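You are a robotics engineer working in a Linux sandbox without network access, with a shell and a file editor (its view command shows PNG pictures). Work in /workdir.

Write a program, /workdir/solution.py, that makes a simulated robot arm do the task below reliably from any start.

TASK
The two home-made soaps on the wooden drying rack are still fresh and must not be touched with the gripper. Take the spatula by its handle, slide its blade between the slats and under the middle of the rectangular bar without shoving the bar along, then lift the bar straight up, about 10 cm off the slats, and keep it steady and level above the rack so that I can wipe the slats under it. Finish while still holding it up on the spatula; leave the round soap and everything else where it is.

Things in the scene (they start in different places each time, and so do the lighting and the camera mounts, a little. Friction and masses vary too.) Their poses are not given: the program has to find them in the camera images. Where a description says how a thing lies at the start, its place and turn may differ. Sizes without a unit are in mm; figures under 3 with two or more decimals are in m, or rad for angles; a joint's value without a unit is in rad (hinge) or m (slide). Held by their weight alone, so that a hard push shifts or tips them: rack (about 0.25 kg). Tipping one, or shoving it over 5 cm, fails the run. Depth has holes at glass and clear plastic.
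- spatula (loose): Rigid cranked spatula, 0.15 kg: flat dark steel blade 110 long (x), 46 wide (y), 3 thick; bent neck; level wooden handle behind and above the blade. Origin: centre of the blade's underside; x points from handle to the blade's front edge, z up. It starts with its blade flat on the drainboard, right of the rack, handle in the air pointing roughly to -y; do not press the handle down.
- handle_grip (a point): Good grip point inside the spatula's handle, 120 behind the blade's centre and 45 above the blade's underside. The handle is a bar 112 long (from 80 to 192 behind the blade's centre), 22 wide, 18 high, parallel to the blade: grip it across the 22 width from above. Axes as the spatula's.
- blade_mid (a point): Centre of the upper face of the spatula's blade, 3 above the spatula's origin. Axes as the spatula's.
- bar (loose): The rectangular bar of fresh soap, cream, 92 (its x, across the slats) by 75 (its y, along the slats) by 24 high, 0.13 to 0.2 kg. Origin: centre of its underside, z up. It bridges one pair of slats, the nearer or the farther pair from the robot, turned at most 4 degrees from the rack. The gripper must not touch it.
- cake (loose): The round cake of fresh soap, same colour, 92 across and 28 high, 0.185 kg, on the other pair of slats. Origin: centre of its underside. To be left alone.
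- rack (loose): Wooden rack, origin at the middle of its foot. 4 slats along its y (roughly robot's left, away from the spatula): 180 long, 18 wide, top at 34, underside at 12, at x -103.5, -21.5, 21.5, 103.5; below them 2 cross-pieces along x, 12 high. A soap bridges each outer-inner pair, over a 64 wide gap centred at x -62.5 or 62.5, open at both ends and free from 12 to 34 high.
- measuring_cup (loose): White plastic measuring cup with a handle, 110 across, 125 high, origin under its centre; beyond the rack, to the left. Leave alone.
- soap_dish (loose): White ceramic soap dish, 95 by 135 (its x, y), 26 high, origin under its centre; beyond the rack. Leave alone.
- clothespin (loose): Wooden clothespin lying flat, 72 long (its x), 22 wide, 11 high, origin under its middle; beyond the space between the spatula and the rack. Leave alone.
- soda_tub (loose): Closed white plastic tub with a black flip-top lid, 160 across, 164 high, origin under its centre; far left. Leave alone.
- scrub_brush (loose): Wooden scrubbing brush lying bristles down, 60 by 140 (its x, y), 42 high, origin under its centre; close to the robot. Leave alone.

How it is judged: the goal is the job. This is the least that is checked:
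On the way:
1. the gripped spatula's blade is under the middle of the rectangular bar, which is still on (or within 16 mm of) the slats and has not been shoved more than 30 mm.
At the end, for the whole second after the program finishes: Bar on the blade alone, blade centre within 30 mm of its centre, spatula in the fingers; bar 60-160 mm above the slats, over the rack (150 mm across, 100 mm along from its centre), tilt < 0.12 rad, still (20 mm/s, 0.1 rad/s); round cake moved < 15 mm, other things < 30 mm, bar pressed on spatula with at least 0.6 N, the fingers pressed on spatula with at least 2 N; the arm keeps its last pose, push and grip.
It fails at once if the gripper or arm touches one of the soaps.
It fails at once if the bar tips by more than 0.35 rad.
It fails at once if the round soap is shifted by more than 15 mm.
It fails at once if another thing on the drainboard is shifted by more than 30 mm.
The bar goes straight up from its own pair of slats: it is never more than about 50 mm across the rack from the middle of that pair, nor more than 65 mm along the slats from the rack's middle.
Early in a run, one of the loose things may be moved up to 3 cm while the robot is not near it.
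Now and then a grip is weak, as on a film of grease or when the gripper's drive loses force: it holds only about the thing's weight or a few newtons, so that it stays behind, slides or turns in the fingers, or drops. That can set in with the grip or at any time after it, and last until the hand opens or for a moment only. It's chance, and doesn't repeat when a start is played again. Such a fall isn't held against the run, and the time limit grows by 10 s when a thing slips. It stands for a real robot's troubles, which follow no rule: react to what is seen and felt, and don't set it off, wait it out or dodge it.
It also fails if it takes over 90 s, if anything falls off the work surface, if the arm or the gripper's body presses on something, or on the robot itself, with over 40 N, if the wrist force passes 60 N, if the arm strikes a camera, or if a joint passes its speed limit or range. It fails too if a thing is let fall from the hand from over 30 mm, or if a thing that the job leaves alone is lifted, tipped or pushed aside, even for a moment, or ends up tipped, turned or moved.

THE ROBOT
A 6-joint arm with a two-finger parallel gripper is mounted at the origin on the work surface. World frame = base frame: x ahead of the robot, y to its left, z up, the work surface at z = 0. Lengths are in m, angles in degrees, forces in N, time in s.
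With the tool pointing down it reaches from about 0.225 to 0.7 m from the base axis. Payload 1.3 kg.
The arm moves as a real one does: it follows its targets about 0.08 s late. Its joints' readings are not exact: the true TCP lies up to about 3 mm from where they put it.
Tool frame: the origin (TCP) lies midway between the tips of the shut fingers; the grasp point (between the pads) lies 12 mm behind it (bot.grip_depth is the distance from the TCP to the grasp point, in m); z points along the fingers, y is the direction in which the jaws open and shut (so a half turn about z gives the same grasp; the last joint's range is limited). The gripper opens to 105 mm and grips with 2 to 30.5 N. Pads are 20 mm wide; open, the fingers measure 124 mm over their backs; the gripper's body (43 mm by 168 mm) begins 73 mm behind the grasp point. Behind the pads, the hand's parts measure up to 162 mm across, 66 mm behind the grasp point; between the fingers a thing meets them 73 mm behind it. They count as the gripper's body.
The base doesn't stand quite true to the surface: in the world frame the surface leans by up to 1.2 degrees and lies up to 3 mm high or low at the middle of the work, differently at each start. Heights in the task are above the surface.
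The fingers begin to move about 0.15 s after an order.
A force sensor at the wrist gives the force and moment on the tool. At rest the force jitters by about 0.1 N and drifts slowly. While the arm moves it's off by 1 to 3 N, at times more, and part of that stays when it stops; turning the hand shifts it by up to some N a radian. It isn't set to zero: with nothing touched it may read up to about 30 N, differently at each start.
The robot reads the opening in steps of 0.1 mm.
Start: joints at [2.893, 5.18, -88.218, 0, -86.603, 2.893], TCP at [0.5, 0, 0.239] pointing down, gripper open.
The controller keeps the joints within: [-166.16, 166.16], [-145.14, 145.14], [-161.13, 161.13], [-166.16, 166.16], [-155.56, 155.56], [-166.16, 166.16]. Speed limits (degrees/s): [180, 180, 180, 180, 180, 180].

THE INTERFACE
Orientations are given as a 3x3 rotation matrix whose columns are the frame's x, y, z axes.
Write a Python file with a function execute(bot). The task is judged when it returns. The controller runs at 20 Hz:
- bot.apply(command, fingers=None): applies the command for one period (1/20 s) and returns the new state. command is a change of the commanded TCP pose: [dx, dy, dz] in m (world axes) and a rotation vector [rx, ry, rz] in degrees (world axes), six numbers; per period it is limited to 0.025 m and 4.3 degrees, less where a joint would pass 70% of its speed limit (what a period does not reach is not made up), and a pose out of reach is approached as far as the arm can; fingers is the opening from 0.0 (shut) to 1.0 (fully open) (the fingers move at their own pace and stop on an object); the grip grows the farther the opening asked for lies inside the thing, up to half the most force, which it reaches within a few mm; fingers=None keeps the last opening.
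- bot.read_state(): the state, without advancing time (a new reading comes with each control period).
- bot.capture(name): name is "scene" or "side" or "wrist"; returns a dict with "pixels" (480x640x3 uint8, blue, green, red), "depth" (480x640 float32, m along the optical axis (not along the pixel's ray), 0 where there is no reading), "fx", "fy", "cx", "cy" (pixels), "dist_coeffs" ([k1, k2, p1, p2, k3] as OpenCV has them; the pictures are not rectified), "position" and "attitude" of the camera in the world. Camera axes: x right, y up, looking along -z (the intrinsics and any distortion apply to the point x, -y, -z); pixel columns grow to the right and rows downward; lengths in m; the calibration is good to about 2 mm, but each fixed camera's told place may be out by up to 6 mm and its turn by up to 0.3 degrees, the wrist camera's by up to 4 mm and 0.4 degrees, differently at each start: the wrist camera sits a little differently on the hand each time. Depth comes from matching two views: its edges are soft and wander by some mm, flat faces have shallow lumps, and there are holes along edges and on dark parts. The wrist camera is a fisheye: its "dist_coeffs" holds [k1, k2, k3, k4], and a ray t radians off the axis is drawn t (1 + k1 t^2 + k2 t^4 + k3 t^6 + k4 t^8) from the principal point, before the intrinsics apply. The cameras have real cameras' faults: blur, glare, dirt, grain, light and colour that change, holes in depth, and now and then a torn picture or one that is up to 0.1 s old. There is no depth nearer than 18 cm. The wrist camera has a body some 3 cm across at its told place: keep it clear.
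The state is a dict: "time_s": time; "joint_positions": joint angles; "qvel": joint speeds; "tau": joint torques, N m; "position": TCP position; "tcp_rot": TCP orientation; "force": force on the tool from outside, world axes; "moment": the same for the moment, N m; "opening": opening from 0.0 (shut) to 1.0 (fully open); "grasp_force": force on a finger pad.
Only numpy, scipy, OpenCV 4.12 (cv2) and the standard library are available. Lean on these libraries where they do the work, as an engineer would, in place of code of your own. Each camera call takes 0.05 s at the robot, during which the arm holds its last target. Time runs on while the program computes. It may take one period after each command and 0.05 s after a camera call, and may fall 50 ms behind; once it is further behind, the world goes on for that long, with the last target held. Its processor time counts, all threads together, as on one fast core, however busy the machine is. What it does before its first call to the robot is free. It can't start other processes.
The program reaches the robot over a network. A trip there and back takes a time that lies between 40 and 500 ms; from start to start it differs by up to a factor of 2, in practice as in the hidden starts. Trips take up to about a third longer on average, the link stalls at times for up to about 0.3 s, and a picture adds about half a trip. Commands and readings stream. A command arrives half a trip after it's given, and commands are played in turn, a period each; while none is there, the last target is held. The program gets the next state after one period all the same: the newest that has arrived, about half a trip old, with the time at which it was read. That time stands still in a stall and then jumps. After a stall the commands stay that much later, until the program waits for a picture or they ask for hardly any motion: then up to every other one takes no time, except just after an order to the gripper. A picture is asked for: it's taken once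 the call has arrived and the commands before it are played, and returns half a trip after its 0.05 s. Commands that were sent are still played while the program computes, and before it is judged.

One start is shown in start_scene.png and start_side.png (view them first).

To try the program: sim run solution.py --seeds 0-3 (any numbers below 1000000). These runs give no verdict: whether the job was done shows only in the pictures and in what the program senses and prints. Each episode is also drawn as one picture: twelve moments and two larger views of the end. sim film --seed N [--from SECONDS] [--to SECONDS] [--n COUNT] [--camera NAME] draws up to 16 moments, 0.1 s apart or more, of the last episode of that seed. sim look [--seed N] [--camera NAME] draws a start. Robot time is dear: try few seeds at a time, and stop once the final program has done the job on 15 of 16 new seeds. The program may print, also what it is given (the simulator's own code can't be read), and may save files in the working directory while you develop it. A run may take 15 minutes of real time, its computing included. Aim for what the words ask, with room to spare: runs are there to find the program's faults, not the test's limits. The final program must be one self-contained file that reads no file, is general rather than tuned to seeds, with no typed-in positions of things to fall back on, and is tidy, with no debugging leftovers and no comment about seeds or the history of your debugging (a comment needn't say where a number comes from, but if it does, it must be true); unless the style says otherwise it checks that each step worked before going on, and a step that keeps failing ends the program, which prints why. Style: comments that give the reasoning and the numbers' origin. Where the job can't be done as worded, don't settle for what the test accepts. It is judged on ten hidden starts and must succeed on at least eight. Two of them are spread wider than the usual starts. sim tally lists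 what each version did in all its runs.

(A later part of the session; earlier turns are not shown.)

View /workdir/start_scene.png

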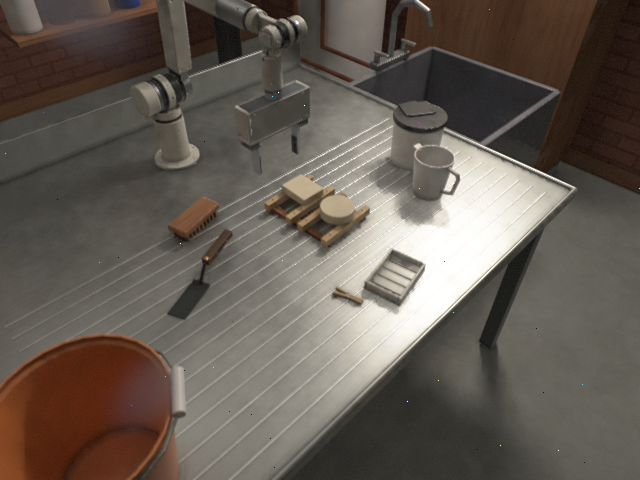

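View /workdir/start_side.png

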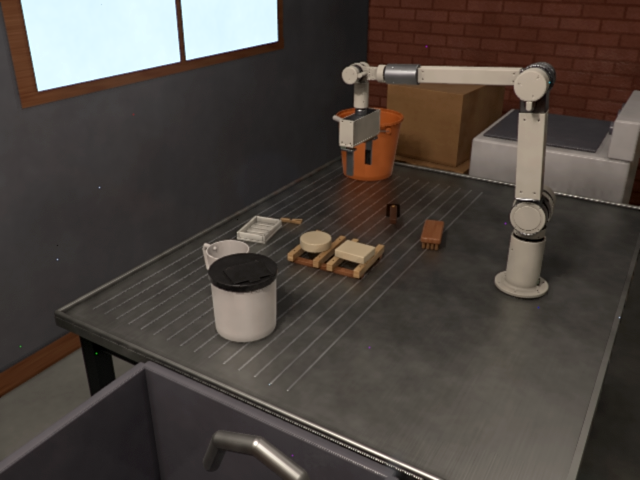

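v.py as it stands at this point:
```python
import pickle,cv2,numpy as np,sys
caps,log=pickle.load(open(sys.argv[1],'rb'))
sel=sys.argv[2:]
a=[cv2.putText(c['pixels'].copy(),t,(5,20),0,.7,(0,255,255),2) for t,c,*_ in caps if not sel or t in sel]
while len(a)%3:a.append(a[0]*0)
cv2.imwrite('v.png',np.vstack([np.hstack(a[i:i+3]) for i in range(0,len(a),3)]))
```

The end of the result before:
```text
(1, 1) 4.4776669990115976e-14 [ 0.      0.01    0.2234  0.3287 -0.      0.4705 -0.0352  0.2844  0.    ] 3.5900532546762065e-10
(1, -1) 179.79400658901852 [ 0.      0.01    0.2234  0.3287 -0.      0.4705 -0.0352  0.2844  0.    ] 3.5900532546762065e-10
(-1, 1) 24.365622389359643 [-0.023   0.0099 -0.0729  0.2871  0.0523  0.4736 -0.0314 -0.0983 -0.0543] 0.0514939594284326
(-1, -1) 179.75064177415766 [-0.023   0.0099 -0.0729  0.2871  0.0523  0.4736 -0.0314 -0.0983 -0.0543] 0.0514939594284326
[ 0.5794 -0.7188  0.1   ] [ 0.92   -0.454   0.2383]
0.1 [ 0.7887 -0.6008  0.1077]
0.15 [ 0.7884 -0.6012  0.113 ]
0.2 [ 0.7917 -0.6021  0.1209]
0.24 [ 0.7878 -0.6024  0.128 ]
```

```bash
cd /workdir; cat > exp.py <<'E'
import pickle
def execute(bot):
    np.set_printoptions(precision=3,suppress=True,linewidth=160)
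    import os
    a=Arm(bot);caps=[];name=f"d/e{len(os.listdir('d'))}.pkl"
    def cap(tag,cam='wrist'):
        a.wait(.2);c=bot.capture(cam);s=bot.read_state();caps.append((tag,c,s,a.p,a.R))
        print(tag,round(s['time_s'],2),'F',s['force'],s['tcp_rot'].T@s['moment'],round(s['grasp_force'],2),round(s['opening']*105,1),s['joint_positions'].round(0));return c
    def about(c,d,b,w=40,f=None):
        b0=a.pitch;n=max(6,int(abs(-b-b0)/w/DT*1.57))
        for i in range(1,n+1):
            t=b0+(-b-b0)*(1-np.cos(np.pi*i/n))/2;R=rot('z',a.yaw)@rot('y',t)@DOWN
            a.step(c+R[:,2]*d,R,f)
        a.pitch=-b
    try:
        a.move([.44,-.1,.34],0,-12)
        v=View(cap('survey'))
        o,yaw=find_spatula(v)
        g=o-heading(yaw)*.1
        a.move([*g,.16],yaw,-12,f=.4)
        v=View(cap('close'));o,y2=find_spatula(v);yaw+=wrap(y2-yaw);print(o,yaw)
        z0=o@v.k[:2]+v.k[2]-.0013
        for b,gd in((0,.095),(40,.100),(52,.102),(60,.104)):
            c=np.array([*(o-heading(yaw)*gd),z0+.045]);R=rot('z',yaw)@rot('y',-b)@DOWN
            a.move(c+R[:,2]*.022,yaw,-b,v=.12,w=35)
            a.wait(.7,0.);cap(f'grip{b}')
            about(c,.022,b-5,w=3);cap(f'press{b}')
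            a.wait(.5,.4)
    finally:
        pickle.dump((caps,a.log),open(name,'wb'));print(name)
E
cat core.py exp.py > x.py; sim run x.py --seeds 0
cat > tr.py <<'E'
import pickle,numpy as np,sys
np.set_printoptions(precision=3,suppress=True,linewidth=160)
caps,log=pickle.load(open(sys.argv[1],'rb'))
t0,t1=map(float,sys.argv[2:4]);st=int(sys.argv[4]) if len(sys.argv)>4 else 1
for s,p,R in log[::st]:
    if t0<s['time_s']<t1: print(round(s['time_s'],2),(s['position']*1000).round(1),round(np.degrees(np.arcsin(s['tcp_rot'][2,0])),1),s['force'],s['tcp_rot'].T@s['moment'],round(s['grasp_force'],2),round(s['opening']*105,2))
E
python3 tr.py d/e2.pkl 6 40 5; python3 v.py d/e2.pkl
```

View /workdir/v.png

```text
seed 0: ran (33.28 s, 0.07 s of it while the program computed)
  peaks (forces smoothed over 0.04 s; joint_speed as a share of its limit): {'wrist_N': 5.27, 'joint_speed': 0.52}
  printed:
    survey 1.62 F [  3.497   6.71  -10.575] [ 0.132 -0.098 -0.011] 0.0 105.0 [-11. -13. -93.   2. -87. -11.]
    spat 0.11315910339355469 0.02167547607421875 0.05372996075278668 [np.int64(160), np.int64(12)]
    close 4.38 F [ -2.391   3.761 -10.914] [-0.001 -0.106 -0.006] 0.0 42.0 [ -36.   23.  -77.   11.  -85. -116.]
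    spat 0.11456381225585938 0.021656822204589844 0.05381264305088243 [np.int64(473), np.int64(38)]
    [ 0.5   -0.234] 78.36447661363428
    grip0 7.68 F [ -2.571   3.529 -11.289] [0.016 0.085 0.029] 15.18 21.9 [ -32.   29.  -87.    0.  -64. -110.]
    press0 11.18 F [ -2.622   3.454 -11.858] [0.039 0.171 0.013] 15.25 21.9 [ -30.   28.  -89.   -5.  -62. -106.]
    grip40 15.17 F [ -2.745   3.482 -10.331] [ 0.067 -0.527 -0.041] 15.24 21.9 [ -46.   48.  -65.   32.  -92. -131.]
    press40 18.59 F [-2.69   3.016 -5.156] [ 0.06   0.189 -0.026] 15.25 21.9 [ -45.   45.  -68.   29.  -89. -130.]
    grip52 21.48 F [-2.293  3.883 -9.877] [ 0.044 -0.577 -0.04 ] 15.25 21.9 [ -49.   55.  -58.   40. -102. -132.]
    press52 24.87 F [-2.979  2.425 -4.968] [ 0.106  0.14  -0.057] 15.25 21.9 [ -48.   52.  -61.   36.  -98. -132.]
    grip60 27.6 F [ -2.296   3.481 -10.196] [ 0.025 -0.71  -0.08 ] 15.25 21.9 [ -51.   60.  -53.   45. -108. -132.]
    press60 31.08 F [-2.712  2.435 -4.69 ] [ 0.086  0.178 -0.042] 15.25 21.9 [ -50.   57.  -56.   41. -104. -132.]
    d/e2.pkl
seed 0 drawn, picture: /workdir/pics/film_3_0.png
1 run
6.22 [ 480.1 -324.3   48.1] 2.4 [ -3.193   2.395 -10.73 ] [0.006 0.027 0.014] 0.0 41.97
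6.49 [ 481.1 -326.6   29. ] 0.7 [ -3.053   3.494 -11.564] [-0.003  0.055  0.014] 0.0 41.97
6.74 [ 481.5 -327.4   22.5] 0.2 [ -2.441   3.73  -11.007] [0.005 0.076 0.027] 0.0 41.97
6.99 [ 481.6 -327.6   22.5] 0.1 [ -2.216   3.454 -11.082] [-0.014  0.059  0.035] 15.17 21.91
7.85 [ 481.6 -327.6   22.5] 0.1 [ -2.349   3.685 -11.282] [-0.002  0.089  0.033] 15.25 21.91
8.08 [ 481.6 -327.6   22.5] 0.1 [ -2.154   3.749 -11.256] [0.003 0.096 0.032] 15.25 21.91
8.32 [ 481.6 -327.6   22.5] 0.1 [ -2.35    3.561 -11.188] [0.008 0.046 0.029] 15.25 21.91
8.6 [ 481.6 -327.8   22.1] -0.1 [-2.273  2.949 -9.8  ] [-0.013  0.003  0.018] 15.25 21.91
8.84 [ 481.2 -327.6   20.8] -0.5 [-2.26   3.098 -9.722] [-0.055  0.008  0.032] 15.25 21.91
9.09 [ 480.8 -327.3   20.8] -1.0 [ -2.708   3.397 -10.562] [-0.014  0.115  0.025] 15.25 21.91
9.34 [ 480.8 -327.8   21.5] -1.8 [ -2.097   3.703 -11.774] [-0.     0.131  0.032] 15.25 21.91
9.57 [ 481.1 -328.4   22.2] -2.5 [ -2.382   3.436 -11.996] [0.031 0.134 0.018] 15.25 21.91
9.83 [ 481.2 -328.7   22.5] -3.2 [ -2.471   3.283 -11.665] [0.031 0.139 0.006] 15.25 21.91
10.09 [ 481.2 -329.    22.5] -3.9 [ -2.562   3.458 -11.622] [0.037 0.155 0.009] 15.25 21.91
10.32 [ 481.2 -329.2   22.6] -4.4 [ -2.425   3.423 -11.652] [0.035 0.158 0.008] 15.25 21.91
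11.22 [ 481.2 -329.4   22.6] -4.8 [ -2.375   3.51  -11.676] [0.042 0.175 0.014] 15.25 21.91
11.47 [ 481.2 -329.4   22.6] -4.8 [ -2.657   3.589 -11.83 ] [0.032 0.172 0.009] 15.25 21.91
11.72 [ 481.2 -329.4   22.6] -4.8 [ -2.539   3.362 -10.775] [0.015 0.147 0.029] 0.0 22.72
11.97 [ 481.3 -329.5   22.9] -4.9 [ -2.3     3.571 -11.077] [-0.005  0.141  0.025] 0.0 41.74
12.17 [ 481.3 -329.5   22.9] -4.9 [ -2.275   3.396 -11.194] [-0.004  0.143  0.025] 0.0 41.97
12.46 [ 481.9 -327.5   24.9] -2.7 [ -2.833   3.85  -10.649] [-0.012  0.108  0.018] 0.0 41.97
12.71 [ 482.  -327.1   25.2] 2.4 [ -2.476   3.066 -10.677] [-0.011  0.041  0.015] 0.0 41.97
12.98 [ 482.4 -325.3   26.3] 10.5 [ -2.322   3.032 -10.529] [-0.005 -0.093  0.002] 0.0 41.97
13.23 [ 482.8 -323.5   27.3] 18.9 [ -2.322   3.608 -10.988] [-0.002 -0.213 -0.016] 0.0 41.97
13.47 [ 483.1 -321.8   28.1] 26.6 [ -2.995   3.774 -10.146] [ 0.015 -0.321 -0.034] 0.0 41.97
13.73 [ 483.4 -320.2   28.7] 34.0 [ -2.397   3.711 -10.298] [ 0.001 -0.422 -0.045] 0.0 41.97
13.97 [ 483.4 -319.    28.1] 38.5 [-3.27   3.558 -9.116] [ 0.022 -0.467 -0.044] 0.0 41.97
14.18 [ 483.3 -318.6   27.5] 40.1 [ -2.406   3.537 -10.043] [ 0.008 -0.49  -0.052] 0.0 41.97
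14.47 [ 483.4 -318.4   27.7] 40.2 [ -2.546   3.448 -10.25 ] [ 0.085 -0.537 -0.034] 15.24 21.91
15.3 [ 483.4 -318.4   27.7] 40.2 [ -2.556   3.428 -10.426] [ 0.061 -0.526 -0.04 ] 15.24 21.91
15.53 [ 483.4 -318.5   27.7] 40.2 [ -2.719   3.654 -10.086] [ 0.069 -0.425 -0.031] 15.24 21.91
15.8 [ 483.4 -318.6   27.7] 40.2 [ -2.696   3.638 -10.078] [ 0.077 -0.436 -0.035] 15.24 21.91
16.04 [ 483.3 -319.    27.5] 40.1 [-2.454  4.082 -6.812] [ 0.118  0.112 -0.027] 15.24 21.91
16.3 [ 483.6 -320.4   27.3] 39.5 [-2.059  3.74  -6.189] [0.034 0.18  0.003] 15.25 21.91
16.53 [ 483.3 -319.9   27.4] 38.9 [-2.123  2.866 -6.43 ] [-0.057  0.016  0.005] 15.25 21.91
16.77 [ 483.2 -319.5   27.3] 38.3 [-2.487  2.697 -6.413] [-0.025  0.018 -0.021] 15.25 21.91
17.04 [ 483.2 -319.5   27.1] 37.5 [-2.574  2.129 -5.773] [ 0.001  0.036 -0.021] 15.25 21.91
17.31 [ 483.2 -319.6   26.9] 36.7 [-2.846  2.46  -6.16 ] [ 0.025  0.05  -0.028] 15.25 21.91
17.52 [ 483.2 -319.8   26.8] 36.2 [-2.758  2.531 -6.351] [ 0.03   0.051 -0.028] 15.25 21.91
17.82 [ 483.1 -319.9   26.7] 35.6 [-2.939  2.59  -5.868] [ 0.042  0.082 -0.02 ] 15.25 21.91
18.69 [ 483.1 -320.    26.6] 35.2 [-2.727  2.944 -5.353] [ 0.057  0.185 -0.023] 15.25 21.91
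18.92 [ 483.1 -320.    26.6] 35.2 [-2.731  3.063 -5.415] [ 0.064  0.188 -0.028] 15.25 21.91
19.2 [ 483.1 -320.    26.6] 35.2 [-2.507  2.85  -5.3  ] [ 0.063  0.18  -0.026] 15.25 21.91
19.45 [ 482.2 -319.4   25.1] 35.1 [ -2.744   3.412 -10.404] [ 0.006 -0.442 -0.051] 0.0 41.5
19.7 [ 482.2 -318.9   25.4] 35.3 [ -2.428   2.913 -10.994] [ 0.013 -0.461 -0.044] 0.0 41.97
19.91 [ 483.4 -317.5   28.4] 38.9 [ -2.461   3.131 -10.078] [-0.003 -0.469 -0.044] 0.0 41.97
20.19 [ 483.4 -317.    29.8] 47.7 [-2.366  3.319 -9.712] [ 0.015 -0.591 -0.061] 0.0 41.97
20.44 [ 483.4 -316.9   30.2] 52.0 [ -2.085   3.579 -10.093] [ 0.019 -0.635 -0.066] 0.0 41.97
20.7 [ 483.7 -317.    31.1] 52.1 [ -2.068   3.757 -10.655] [ 0.029 -0.661 -0.047] 15.25 21.91
21.58 [ 483.6 -317.4   31.1] 52.2 [ -2.381   3.895 -10.045] [ 0.042 -0.57  -0.04 ] 15.25 21.91
21.8 [ 483.6 -317.4   31.1] 52.2 [-2.245  3.867 -9.907] [ 0.049 -0.565 -0.041] 15.25 21.91
22.08 [ 483.6 -317.4   31.1] 52.2 [-2.351  3.93  -9.792] [ 0.046 -0.568 -0.037] 15.25 21.91
22.15 [ 483.6 -317.4   31.1] 52.2 [-2.519  4.031 -9.952] [ 0.046 -0.565 -0.043] 15.25 21.91
22.58 [ 483.9 -318.8   30.8] 51.7 [-1.683  4.334 -5.737] [-0.044  0.229  0.01 ] 15.25 21.91
22.82 [ 483.5 -318.6   30.8] 51.2 [-1.568  3.544 -6.14 ] [-0.118  0.087 -0.004] 15.25 21.91
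23.07 [ 483.4 -318.2   30.6] 50.6 [-2.34   2.026 -5.191] [-0.006  0.078 -0.019] 15.25 21.91
23.32 [ 483.4 -318.1   30.4] 49.9 [-2.674  2.593 -5.304] [ 0.054  0.111 -0.032] 15.25 21.91
23.57 [ 483.4 -318.2   30.2] 49.1 [-2.486  2.419 -5.153] [ 0.097  0.12  -0.042] 15.25 21.91
23.81 [ 483.4 -318.3   30. ] 48.5 [-2.866  2.255 -4.921] [ 0.109  0.143 -0.045] 15.25 21.91
24.06 [ 483.4 -318.5   29.8] 47.9 [-2.925  2.54  -5.653] [ 0.11   0.116 -0.047] 15.25 21.91
24.95 [ 483.4 -318.6   29.6] 47.1 [-2.839  2.404 -5.   ] [ 0.112  0.144 -0.054] 15.25 21.91
25.21 [ 483.4 -318.6   29.6] 47.1 [-2.991  2.643 -4.695] [ 0.117  0.147 -0.056] 15.25 21.91
25.44 [ 483.3 -318.7   28.8] 47.1 [ -2.651   3.492 -11.094] [ 0.015 -0.62  -0.064] 0.0 24.46
25.7 [ 483.  -318.    28.3] 47.1 [-2.619  3.382 -9.62 ] [ 0.026 -0.56  -0.057] 0.0 41.85
25.92 [ 483.7 -317.1   29.7] 47.5 [ -2.245   3.851 -10.135] [ 0.016 -0.557 -0.054] 0.0 41.97
26.21 [ 484.4 -317.3   33. ] 54.3 [ -2.644   2.94  -10.706] [ 0.032 -0.653 -0.08 ] 0.0 41.97
26.39 [ 484.  -317.4   33. ] 59.1 [-2.068  2.507 -9.716] [ 0.044 -0.691 -0.081] 0.0 41.97
26.69 [ 483.8 -317.3   33.6] 60.1 [ -3.251   3.821 -10.396] [ 0.111 -0.77  -0.121] 14.76 21.91
27.65 [ 483.6 -317.7   33.6] 60.2 [ -2.264   3.533 -10.221] [ 0.026 -0.708 -0.086] 15.25 21.91
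27.95 [ 483.6 -317.7   33.6] 60.2 [-2.247  3.47  -9.991] [ 0.024 -0.7   -0.083] 15.25 21.91
28.17 [ 483.6 -317.7   33.6] 60.2 [-2.26   3.7   -9.971] [ 0.028 -0.698 -0.078] 15.25 21.91
28.41 [ 483.6 -317.8   33.6] 60.1 [-2.489  3.704 -8.961] [ 0.063 -0.496 -0.085] 15.25 21.91
28.7 [ 483.7 -319.    33.4] 59.6 [-1.723  4.623 -5.112] [0.017 0.298 0.004] 15.25 21.91
28.96 [ 483.4 -319.    33.4] 59.4 [-1.687  2.974 -5.361] [-0.122  0.132 -0.04 ] 15.25 21.91
29.2 [ 483.3 -318.4   33.2] 58.9 [-2.447  1.653 -5.336] [-0.001  0.086 -0.051] 15.25 21.91
29.43 [ 483.4 -318.2   33. ] 58.2 [-2.686  2.376 -5.123] [ 0.058  0.096 -0.047] 15.25 21.91
29.68 [ 483.4 -318.3   32.8] 57.5 [-2.92   2.263 -5.101] [ 0.082  0.174 -0.037] 15.25 21.91
29.96 [ 483.4 -318.4   32.5] 56.7 [-2.759  2.595 -5.148] [ 0.098  0.139 -0.038] 15.25 21.91
30.15 [ 483.4 -318.5   32.3] 56.2 [-2.966  2.285 -4.513] [ 0.091  0.179 -0.061] 15.25 21.91
30.44 [ 483.4 -318.6   32.1] 55.6 [-2.434  2.262 -4.732] [ 0.073  0.178 -0.041] 15.25 21.91
31.35 [ 483.4 -318.7   32. ] 55.1 [-2.701  2.537 -4.698] [ 0.089  0.171 -0.048] 15.25 21.91
31.57 [ 483.4 -318.7   32. ] 55.1 [-2.845  2.284 -4.589] [ 0.092  0.178 -0.04 ] 15.25 21.91
```

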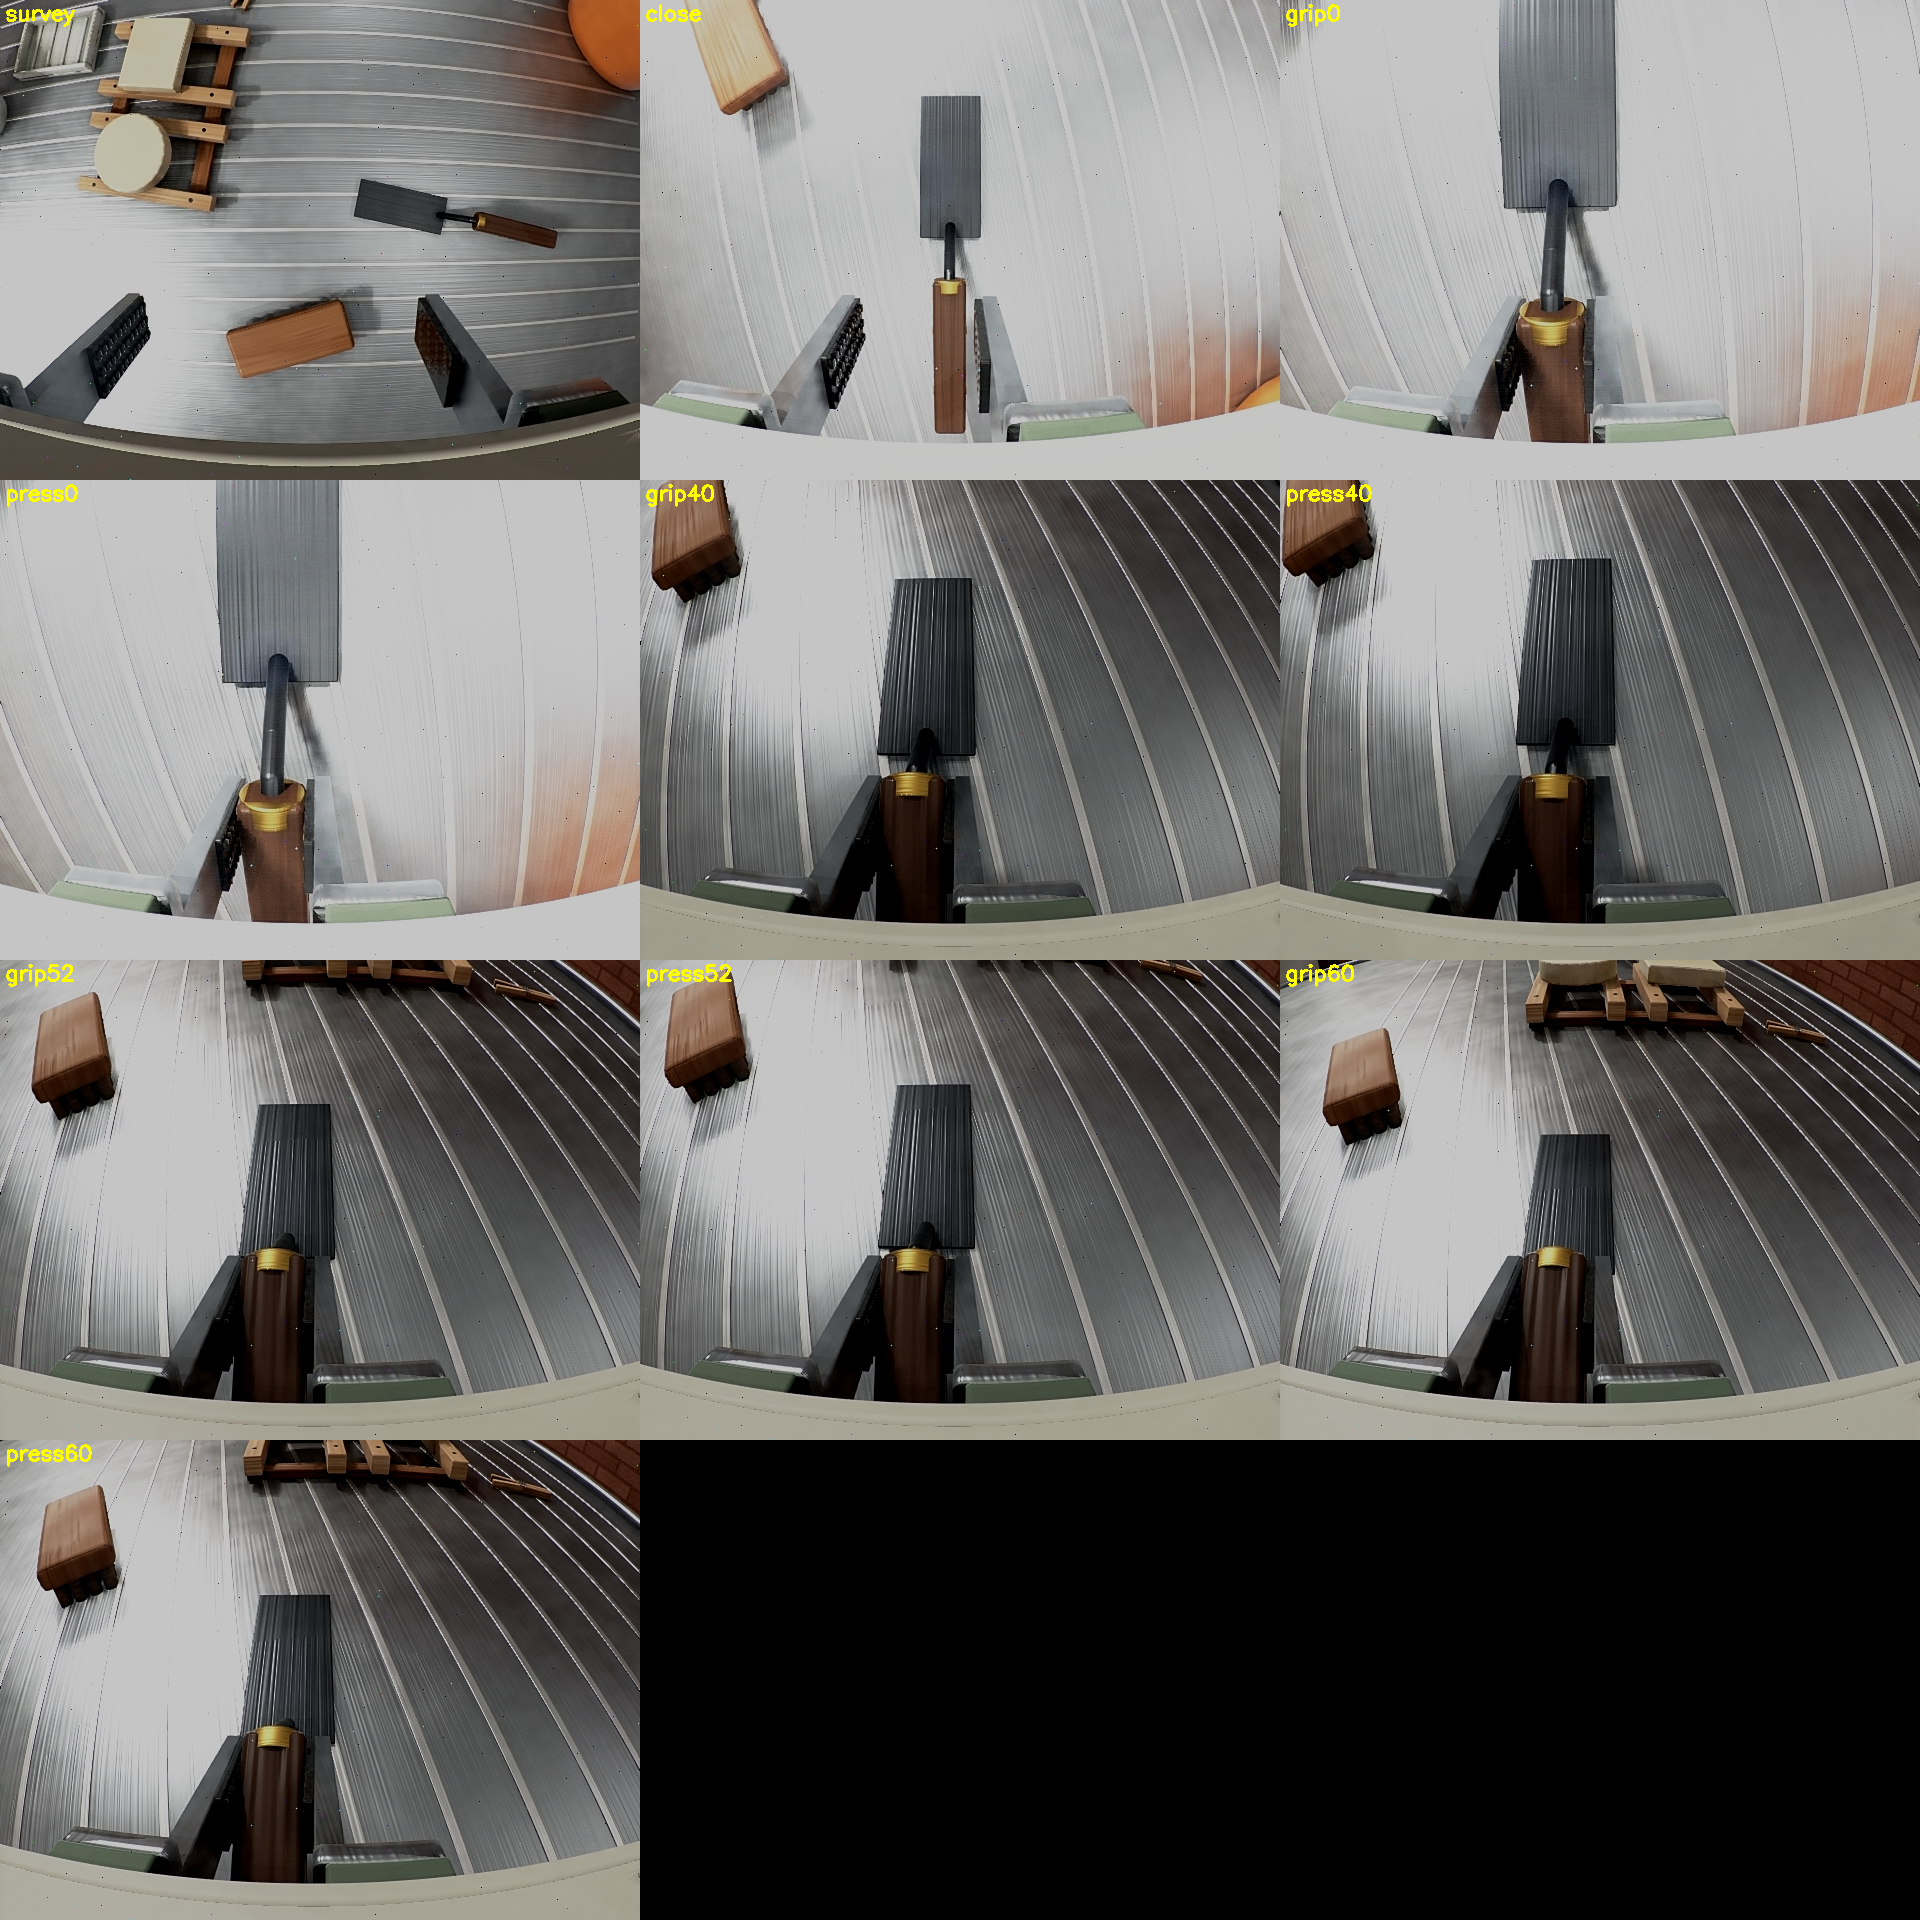

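```bash
cd /workdir; python3 - <<'E'
s=open('exp.py').read()
i=s.index("        for b,gd in");j=s.index("    finally")
s=s[:i]+'''        for b,gd,d in((0,.120,.016),(30,.104,.018),(45,.106,.020),(60,.110,.022)):
            c=np.array([*(o-heading(yaw)*gd),z0+.045]);R=rot('z',yaw)@rot('y',-b)@DOWN
            a.move(c+R[:,2]*d,yaw,-b,v=.12,w=35)
            a.wait(.7,0.);cap(f'grip{b}')
            a.move(a.p+[0,0,.018],v=.05);cap(f'lift{b}')
            about(c+[0,0,.018],d,b-5,w=8);a.wait(.5)
            print('press',a.st['time_s'])
            a.move(a.p-[0,0,.016],v=.012);cap(f'press{b}')
            a.wait(.5,.4)
'''+s[j:]
open('exp.py','w').write(s)
E
cat core.py exp.py > x.py; sim run x.py --seeds 0;python3 tr.py d/e3.pkl 6 60 5; python3 v.py d/e3.pkl
```

```text
seed 0: ran (42.53 s, 0.06 s of it while the program computed)
  peaks (forces smoothed over 0.04 s; joint_speed as a share of its limit): {'wrist_N': 1.8, 'joint_speed': 0.52}
  printed:
    survey 1.62 F [  3.497   6.71  -10.575] [ 0.132 -0.098 -0.011] 0.0 105.0 [-11. -13. -93.   2. -87. -11.]
    spat 0.11315910339355469 0.02167547607421875 0.05372996075278668 [np.int64(160), np.int64(12)]
    close 4.33 F [ -2.441   3.717 -11.033] [ 0.001 -0.104  0.003] 0.0 42.0 [ -36.   23.  -77.   11.  -85. -116.]
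    spat 0.11510400390625 0.022087656021118163 0.05379464045866433 [np.int64(469), np.int64(62)]
    [ 0.5   -0.234] 78.36982960110277
    grip0 7.63 F [ -2.397   3.583 -11.096] [0.014 0.085 0.027] 15.18 21.9 [ -34.   30.  -85.    0.  -66. -113.]
    lift0 9.07 F [ -2.52    3.301 -12.493] [ 0.002 -0.058  0.017] 15.19 21.9 [ -34.   29.  -84.    0.  -67. -113.]
    press 10.525
    press0 13.43 F [ -2.256   2.966 -10.128] [0.031 0.315 0.025] 15.25 21.9 [ -32.   28.  -87.   -5.  -63. -108.]
    grip30 17.12 F [ -2.387   3.825 -10.967] [ 0.009 -0.437 -0.028] 15.24 21.9 [ -44.   42.  -70.   25.  -85. -128.]
    lift30 18.49 F [ -2.481   3.354 -12.086] [ 0.    -0.59  -0.039] 15.24 21.9 [ -44.   41.  -70.   25.  -87. -128.]
    press 19.9333
    press30 22.91 F [-2.524  3.778 -9.714] [ 0.055 -0.045 -0.024] 15.25 21.9 [ -42.   39.  -73.   22.  -82. -127.]
    grip45 25.87 F [ -2.472   3.521 -11.142] [ 0.035 -0.677 -0.048] 15.25 21.9 [ -48.   51.  -61.   35.  -97. -132.]
    lift45 27.3 F [ -2.239   3.635 -11.897] [ 0.004 -0.813 -0.056] 15.25 21.9 [ -48.   50.  -61.   35.  -98. -131.]
    press 28.75
    press45 31.59 F [-2.304  3.248 -9.418] [ 0.028 -0.227 -0.036] 15.25 21.9 [ -47.   48.  -64.   32.  -93. -131.]
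    grip60 34.39 F [ -2.436   3.483 -10.816] [ 0.051 -0.856 -0.068] 15.25 21.9 [ -51.   61.  -52.   45. -108. -132.]
    lift60 35.97 F [ -2.583   3.261 -11.162] [ 0.039 -0.999 -0.08 ] 15.25 21.9 [ -51.   60.  -52.   45. -109. -131.]
    press 37.4083
    press60 40.3 F [-2.812  3.759 -9.215] [ 0.166 -0.351 -0.078] 15.25 21.9 [ -50.   58.  -55.   41. -105. -132.]
    d/e3.pkl
seed 0 drawn, picture: /workdir/pics/film_4_0.png
1 run
6.18 [ 476.  -344.8   51.6] 2.3 [ -2.674   3.288 -10.136] [-0.006  0.038  0.02 ] 0.0 41.97
6.43 [ 476.2 -350.    34.7] 0.7 [ -2.877   3.401 -11.228] [-0.004  0.06   0.019] 0.0 41.97
6.67 [ 476.3 -351.9   28.6] 0.2 [ -2.435   3.677 -10.77 ] [0.008 0.081 0.022] 0.0 41.97
6.89 [ 476.4 -352.1   28.5] 0.1 [ -3.415   3.531 -10.347] [0.1   0.052 0.021] 0.0 22.72
7.78 [ 476.4 -352.1   28.5] 0.1 [ -2.412   3.693 -11.202] [0.017 0.08  0.026] 15.18 21.91
8.03 [ 476.4 -352.1   28.5] 0.1 [ -2.513   3.531 -11.232] [0.009 0.082 0.028] 15.18 21.91
8.27 [ 475.9 -351.8   28.5] 0.2 [ -2.126   3.533 -11.445] [-0.065  0.036  0.05 ] 15.18 21.91
9.13 [ 476.2 -352.    46.2] 0.2 [ -2.537   3.411 -12.514] [ 0.    -0.05   0.019] 15.19 21.91
9.38 [ 476.3 -352.    46.3] 0.2 [ -2.278   3.58  -12.612] [-0.006 -0.053  0.02 ] 15.19 21.91
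9.62 [ 476.6 -351.9   46.8] 0.1 [ -2.105   3.297 -12.382] [-0.012 -0.047  0.017] 15.19 21.91
9.87 [ 478.  -353.3   48.7] -0.9 [ -2.544   3.444 -12.491] [-0.003 -0.011  0.019] 15.19 21.91
10.13 [ 476.5 -352.9   46.9] -2.9 [ -1.881   3.774 -12.905] [-0.005  0.025  0.023] 15.19 21.91
10.38 [ 476.2 -353.2   46.7] -4.5 [ -2.536   3.393 -12.517] [0.    0.048 0.028] 15.19 21.91
10.64 [ 476.2 -353.4   46.6] -4.8 [ -2.431   3.337 -12.518] [-0.005  0.054  0.031] 15.19 21.91
10.86 [ 476.2 -353.4   46.6] -4.8 [ -2.277   3.507 -12.372] [-0.003  0.057  0.029] 15.19 21.91
11.13 [ 476.2 -353.4   46.6] -4.9 [ -2.362   3.2   -12.473] [0.005 0.052 0.026] 15.19 21.91
11.39 [ 476.4 -353.5   46.2] -4.9 [ -2.658   3.392 -12.46 ] [0.016 0.051 0.031] 15.19 21.91
11.62 [ 476.7 -353.7   45.7] -4.9 [ -2.69    3.456 -12.561] [0.016 0.055 0.023] 15.19 21.91
11.88 [ 476.7 -353.7   42.6] -4.9 [ -2.623   2.831 -11.364] [0.025 0.203 0.016] 15.19 21.91
12.06 [ 476.6 -353.6   39.8] -4.9 [ -2.459   3.358 -10.745] [0.059 0.282 0.002] 15.25 21.91
12.36 [ 476.3 -353.5   35.5] -4.9 [ -2.281   3.434 -10.46 ] [0.02  0.296 0.042] 15.25 21.91
12.62 [ 476.1 -353.4   32.8] -4.8 [ -2.325   3.215 -10.085] [0.016 0.291 0.036] 15.25 21.91
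13.47 [ 476.1 -353.4   30.6] -4.8 [ -2.24    3.118 -10.275] [0.031 0.307 0.025] 15.25 21.91
13.73 [ 476.1 -353.4   30.6] -4.8 [ -2.16    3.05  -10.004] [0.039 0.315 0.016] 15.25 21.91
13.97 [ 476.1 -353.4   30.5] -4.9 [ -2.573   3.319 -10.48 ] [0.002 0.137 0.027] 0.0 24.46
14.18 [ 476.  -353.4   30.4] -4.9 [ -2.213   3.426 -10.779] [-0.009  0.144  0.033] 0.0 41.62
14.47 [ 476.2 -352.7   29.9] -4.7 [ -2.002   3.403 -10.682] [-0.029  0.14   0.028] 0.0 41.97
14.68 [ 475.7 -349.6   28.7] -2.2 [ -2.542   3.674 -11.016] [0.    0.114 0.025] 0.0 41.97
14.98 [ 477.1 -344.9   29.1] 5.2 [ -3.064   3.628 -11.29 ] [ 0.    -0.007  0.003] 0.0 41.97
15.22 [ 478.3 -339.2   28.8] 13.2 [ -2.214   3.851 -10.658] [-0.008 -0.135 -0.002] 0.0 41.97
15.47 [ 479.6 -333.4   28.3] 21.3 [ -2.496   3.217 -10.464] [ 0.003 -0.246 -0.017] 0.0 41.97
15.72 [ 480.5 -329.1   28. ] 27.3 [-1.945  3.627 -9.941] [-0.008 -0.322 -0.029] 0.0 41.97
15.97 [ 481.2 -327.6   28.4] 30.0 [ -2.5     3.968 -10.553] [-0.001 -0.359 -0.034] 0.0 41.97
16.18 [ 481.4 -327.4   28.7] 30.2 [ -2.551   3.615 -10.431] [ 0.009 -0.365 -0.034] 0.0 27.94
17.17 [ 481.3 -327.5   28.8] 30.2 [ -2.473   3.733 -10.949] [ 0.011 -0.436 -0.021] 15.24 21.91
17.42 [ 481.3 -327.5   28.8] 30.2 [ -2.484   3.743 -11.219] [ 0.008 -0.442 -0.024] 15.24 21.91
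17.63 [ 481.3 -327.5   28.9] 30.2 [ -2.395   3.86  -11.849] [-0.004 -0.531 -0.034] 15.24 21.91
17.91 [ 480.7 -326.8   34.4] 30.3 [ -2.265   4.08  -12.469] [-0.003 -0.603 -0.036] 15.24 21.91
18.78 [ 481.5 -327.7   47. ] 30.2 [ -2.534   3.472 -12.058] [ 0.006 -0.597 -0.041] 15.24 21.91
19.02 [ 481.3 -327.9   47.2] 30.1 [ -2.407   3.049 -12.308] [ 0.001 -0.592 -0.041] 15.24 21.91
19.25 [ 481.5 -329.9   48.2] 29.4 [ -2.771   3.794 -11.815] [ 0.002 -0.564 -0.029] 15.24 21.91
19.51 [ 481.2 -328.7   46.9] 27.6 [ -2.156   3.451 -11.818] [-0.004 -0.534 -0.022] 15.24 21.91
19.77 [ 481.2 -328.7   46.5] 25.7 [ -2.421   3.643 -11.847] [ 0.    -0.491 -0.024] 15.24 21.91
19.98 [ 481.2 -328.8   46.3] 25.2 [ -2.497   3.487 -11.883] [ 0.004 -0.49  -0.029] 15.24 21.91
20.28 [ 481.2 -328.9   46.3] 25.1 [ -2.517   3.64  -11.789] [-0.005 -0.483 -0.029] 15.24 21.91
20.52 [ 481.2 -328.9   46.3] 25.1 [ -2.405   3.711 -11.818] [-0.    -0.482 -0.025] 15.24 21.91
20.77 [ 481.3 -329.1   46. ] 25.1 [ -2.489   3.837 -11.8  ] [-0.001 -0.467 -0.022] 15.24 21.91
21.02 [ 481.6 -329.4   45.3] 25.0 [ -2.551   3.871 -11.886] [ 0.005 -0.481 -0.023] 15.24 21.91
21.28 [ 481.3 -329.2   41.8] 25.1 [ -2.451   4.225 -11.765] [ 0.012 -0.479 -0.02 ] 15.24 21.91
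21.52 [ 481.6 -329.3   39.2] 25.1 [-2.68   3.664 -9.858] [ 0.024 -0.097 -0.012] 15.25 21.91
21.78 [ 481.2 -329.    35.3] 25.1 [-1.97   3.765 -9.712] [-0.01  -0.088 -0.004] 15.25 21.91
21.98 [ 481.1 -328.9   33.1] 25.2 [-2.744  3.239 -9.633] [ 0.023 -0.096 -0.015] 15.25 21.91
22.15 [ 481.1 -328.9   31.7] 25.2 [ -2.542   3.35  -10.007] [ 0.018 -0.088 -0.014] 15.25 21.91
23.12 [ 481.2 -328.9   30.2] 25.2 [-2.505  3.51  -9.496] [ 0.059 -0.047 -0.03 ] 15.25 21.91
23.39 [ 481.2 -328.9   30.2] 25.2 [-2.48   3.629 -9.844] [ 0.051 -0.05  -0.022] 15.25 21.91
23.66 [ 481.2 -328.9   30. ] 25.1 [ -2.282   3.578 -10.509] [-0.007 -0.299 -0.029] 0.0 41.04
23.9 [ 481.2 -328.7   29.8] 25.2 [ -2.111   3.75  -10.497] [-0.002 -0.295 -0.022] 0.0 41.97
24.06 [ 480.5 -325.6   28.4] 26.6 [ -2.574   3.904 -11.222] [-0.003 -0.318 -0.034] 0.0 41.97
24.37 [ 481.3 -325.5   29.3] 35.2 [-2.783  3.82  -9.732] [ 0.    -0.403 -0.04 ] 0.0 41.97
24.66 [ 482.3 -324.6   31.1] 40.3 [-2.648  4.167 -9.756] [ 0.015 -0.483 -0.046] 0.0 41.97
24.88 [ 481.8 -324.4   29.6] 44.7 [ -2.685   3.655 -10.196] [ 0.026 -0.558 -0.061] 0.0 41.97
25.17 [ 482.  -324.2   30.2] 45.2 [ -2.224   3.459 -10.55 ] [ 0.048 -0.601 -0.075] 15.25 21.91
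26.1 [ 482.  -324.4   30.2] 45.2 [ -2.32    3.435 -10.859] [ 0.018 -0.685 -0.055] 15.25 21.91
26.29 [ 482.  -324.5   30.2] 45.2 [ -2.255   3.509 -11.398] [ 0.015 -0.689 -0.055] 15.25 21.91
26.57 [ 481.2 -323.8   32.8] 45.3 [ -2.258   3.153 -11.652] [ 0.003 -0.713 -0.065] 15.25 21.91
27.43 [ 482.  -324.5   48.3] 45.2 [ -2.25    3.791 -11.856] [ 0.011 -0.81  -0.061] 15.25 21.91
27.65 [ 482.  -324.5   48.3] 45.2 [ -2.27    3.626 -11.827] [ 0.01  -0.816 -0.066] 15.25 21.91
27.95 [ 482.4 -326.8   50. ] 44.5 [ -2.578   2.919 -11.357] [ 0.02  -0.82  -0.061] 15.25 21.91
28.17 [ 481.9 -326.1   48.6] 43.3 [ -1.989   4.044 -11.856] [ 0.013 -0.792 -0.052] 15.25 21.91
28.41 [ 482.  -325.4   48.3] 41.5 [-2.662  3.381 -9.468] [ 0.087 -0.251 -0.049] 15.25 21.91
28.7 [ 482.  -325.8   47.9] 40.2 [-2.172  3.601 -9.415] [ 0.038 -0.208 -0.041] 15.25 21.91
28.96 [ 482.  -325.9   47.6] 40.1 [-2.178  3.739 -9.47 ] [ 0.001 -0.18  -0.036] 15.25 21.91
29.2 [ 481.9 -325.9   47.5] 40.1 [-2.165  3.315 -9.313] [-0.016 -0.22  -0.031] 15.25 21.91
29.43 [ 481.9 -325.9   47.4] 40.1 [-2.395  3.338 -9.276] [ 0.013 -0.209 -0.044] 15.25 21.91
29.68 [ 482.  -326.    46.9] 40.1 [-2.782  3.52  -9.756] [ 0.121 -0.21  -0.058] 15.25 21.91
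29.96 [ 482.2 -326.2   44.3] 40.1 [-2.253  3.617 -9.567] [ 0.024 -0.242 -0.033] 15.25 21.91
30.15 [ 481.9 -325.9   41.1] 40.1 [-2.635  3.11  -9.101] [-0.005 -0.251 -0.017] 15.25 21.91
30.44 [ 481.8 -325.8   37.2] 40.2 [-1.974  2.82  -9.54 ] [ 0.    -0.261 -0.034] 15.25 21.91
30.68 [ 481.8 -325.8   35.9] 40.1 [-2.593  3.078 -9.214] [ 0.039 -0.235 -0.037] 15.25 21.91
30.96 [ 481.8 -325.7   33.1] 40.2 [-2.791  2.873 -8.912] [ 0.032 -0.252 -0.037] 15.25 21.91
31.74 [ 481.8 -325.6   31.2] 40.2 [-2.336  3.138 -9.398] [ 0.034 -0.231 -0.038] 15.25 21.91
32.04 [ 481.8 -325.6   31.2] 40.2 [-2.167  3.346 -9.534] [ 0.031 -0.213 -0.036] 15.25 21.91
32.28 [ 481.9 -325.7   31. ] 40.1 [ -2.126   3.521 -10.133] [ 0.007 -0.486 -0.047] 0.0 39.3
32.5 [ 481.9 -325.6   31. ] 40.1 [ -2.468   3.797 -10.051] [ 0.012 -0.486 -0.045] 0.0 41.97
32.79 [ 481.5 -323.3   29.9] 40.8 [-2.782  3.449 -9.39 ] [ 0.028 -0.49  -0.052] 0.0 41.97
33.02 [ 482.1 -323.1   31.1] 46.0 [ -2.462   3.768 -10.258] [ 0.011 -0.555 -0.059] 0.0 41.97
33.25 [ 482.1 -322.7   31.5] 53.5 [ -1.307   3.82  -10.011] [ 0.021 -0.637 -0.069] 0.0 41.97
33.48 [ 482.  -322.4   31.4] 59.1 [-2.523  3.812 -9.963] [ 0.034 -0.695 -0.082] 0.0 41.97
33.77 [ 482.2 -323.    32.9] 60.2 [-2.158  3.473 -9.904] [ 0.023 -0.692 -0.078] 0.0 27.94
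34.62 [ 482.1 -323.5   33. ] 60.2 [ -2.413   3.479 -10.83 ] [ 0.049 -0.855 -0.076] 15.25 21.91
34.88 [ 482.1 -323.5   33.1] 60.2 [ -2.22    3.656 -10.614] [ 0.026 -0.878 -0.072] 15.25 21.91
35.16 [ 481.9 -323.3   33.5] 60.2 [ -2.058   3.133 -12.034] [ 0.039 -1.046 -0.082] 15.25 21.91
36.02 [ 482.2 -323.7   51.6] 60.1 [ -2.71    3.17  -11.141] [ 0.044 -0.997 -0.079] 15.25 21.91
36.27 [ 482.2 -323.7   51.6] 60.1 [ -2.587   3.319 -10.941] [ 0.035 -0.99  -0.077] 15.25 21.91
36.52 [ 482.  -323.5   51.5] 60.2 [ -2.091   3.311 -11.439] [ 0.031 -1.002 -0.076] 15.25 21.91
36.77 [ 481.2 -325.    51. ] 59.0 [ -2.598   3.35  -11.314] [ 0.032 -0.995 -0.081] 15.25 21.91
37.02 [ 481.8 -324.6   50.6] 56.9 [ -1.928   3.553 -11.628] [ 0.022 -0.973 -0.075] 15.25 21.91
37.22 [ 482.  -324.5   50.3] 55.7 [ -2.211   2.907 -11.059] [ 0.028 -0.945 -0.072] 15.25 21.91
37.51 [ 482.  -324.6   50. ] 55.2 [ -2.227   3.128 -11.376] [ 0.024 -0.944 -0.071] 15.25 21.91
37.74 [ 482.  -324.6   50. ] 55.2 [ -2.42    3.097 -11.173] [ 0.022 -0.945 -0.074] 15.25 21.91
38.02 [ 482.1 -324.6   50. ] 55.1 [ -2.407   3.215 -11.296] [ 0.031 -0.934 -0.075] 15.25 21.91
38.27 [ 482.2 -324.8   49.7] 55.1 [ -2.023   3.117 -11.462] [ 0.019 -0.939 -0.074] 15.25 21.91
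38.51 [ 482.5 -325.1   49.2] 55.0 [ -2.293   3.031 -11.027] [ 0.014 -0.921 -0.074] 15.25 21.91
38.77 [ 482.  -324.6   44.8] 55.1 [ -1.968   3.148 -10.296] [ 0.007 -0.646 -0.058] 15.25 21.91
39.0 [ 482.  -324.4   41.7] 55.2 [-2.519  3.255 -8.918] [ 0.023 -0.374 -0.05 ] 15.25 21.91
39.26 [ 481.8 -324.3   38.1] 55.2 [-2.488  3.073 -9.497] [ 0.012 -0.392 -0.054] 15.25 21.91
39.47 [ 481.6 -324.2   35.9] 55.2 [-2.729  3.148 -8.995] [ 0.007 -0.367 -0.057] 15.25 21.91
40.31 [ 482.  -324.5   33.8] 55.2 [-2.71   3.62  -9.323] [ 0.163 -0.356 -0.069] 15.25 21.91
40.54 [ 482.  -324.5   33.8] 55.2 [-2.803  3.639 -9.16 ] [ 0.166 -0.353 -0.063] 15.25 21.91
```

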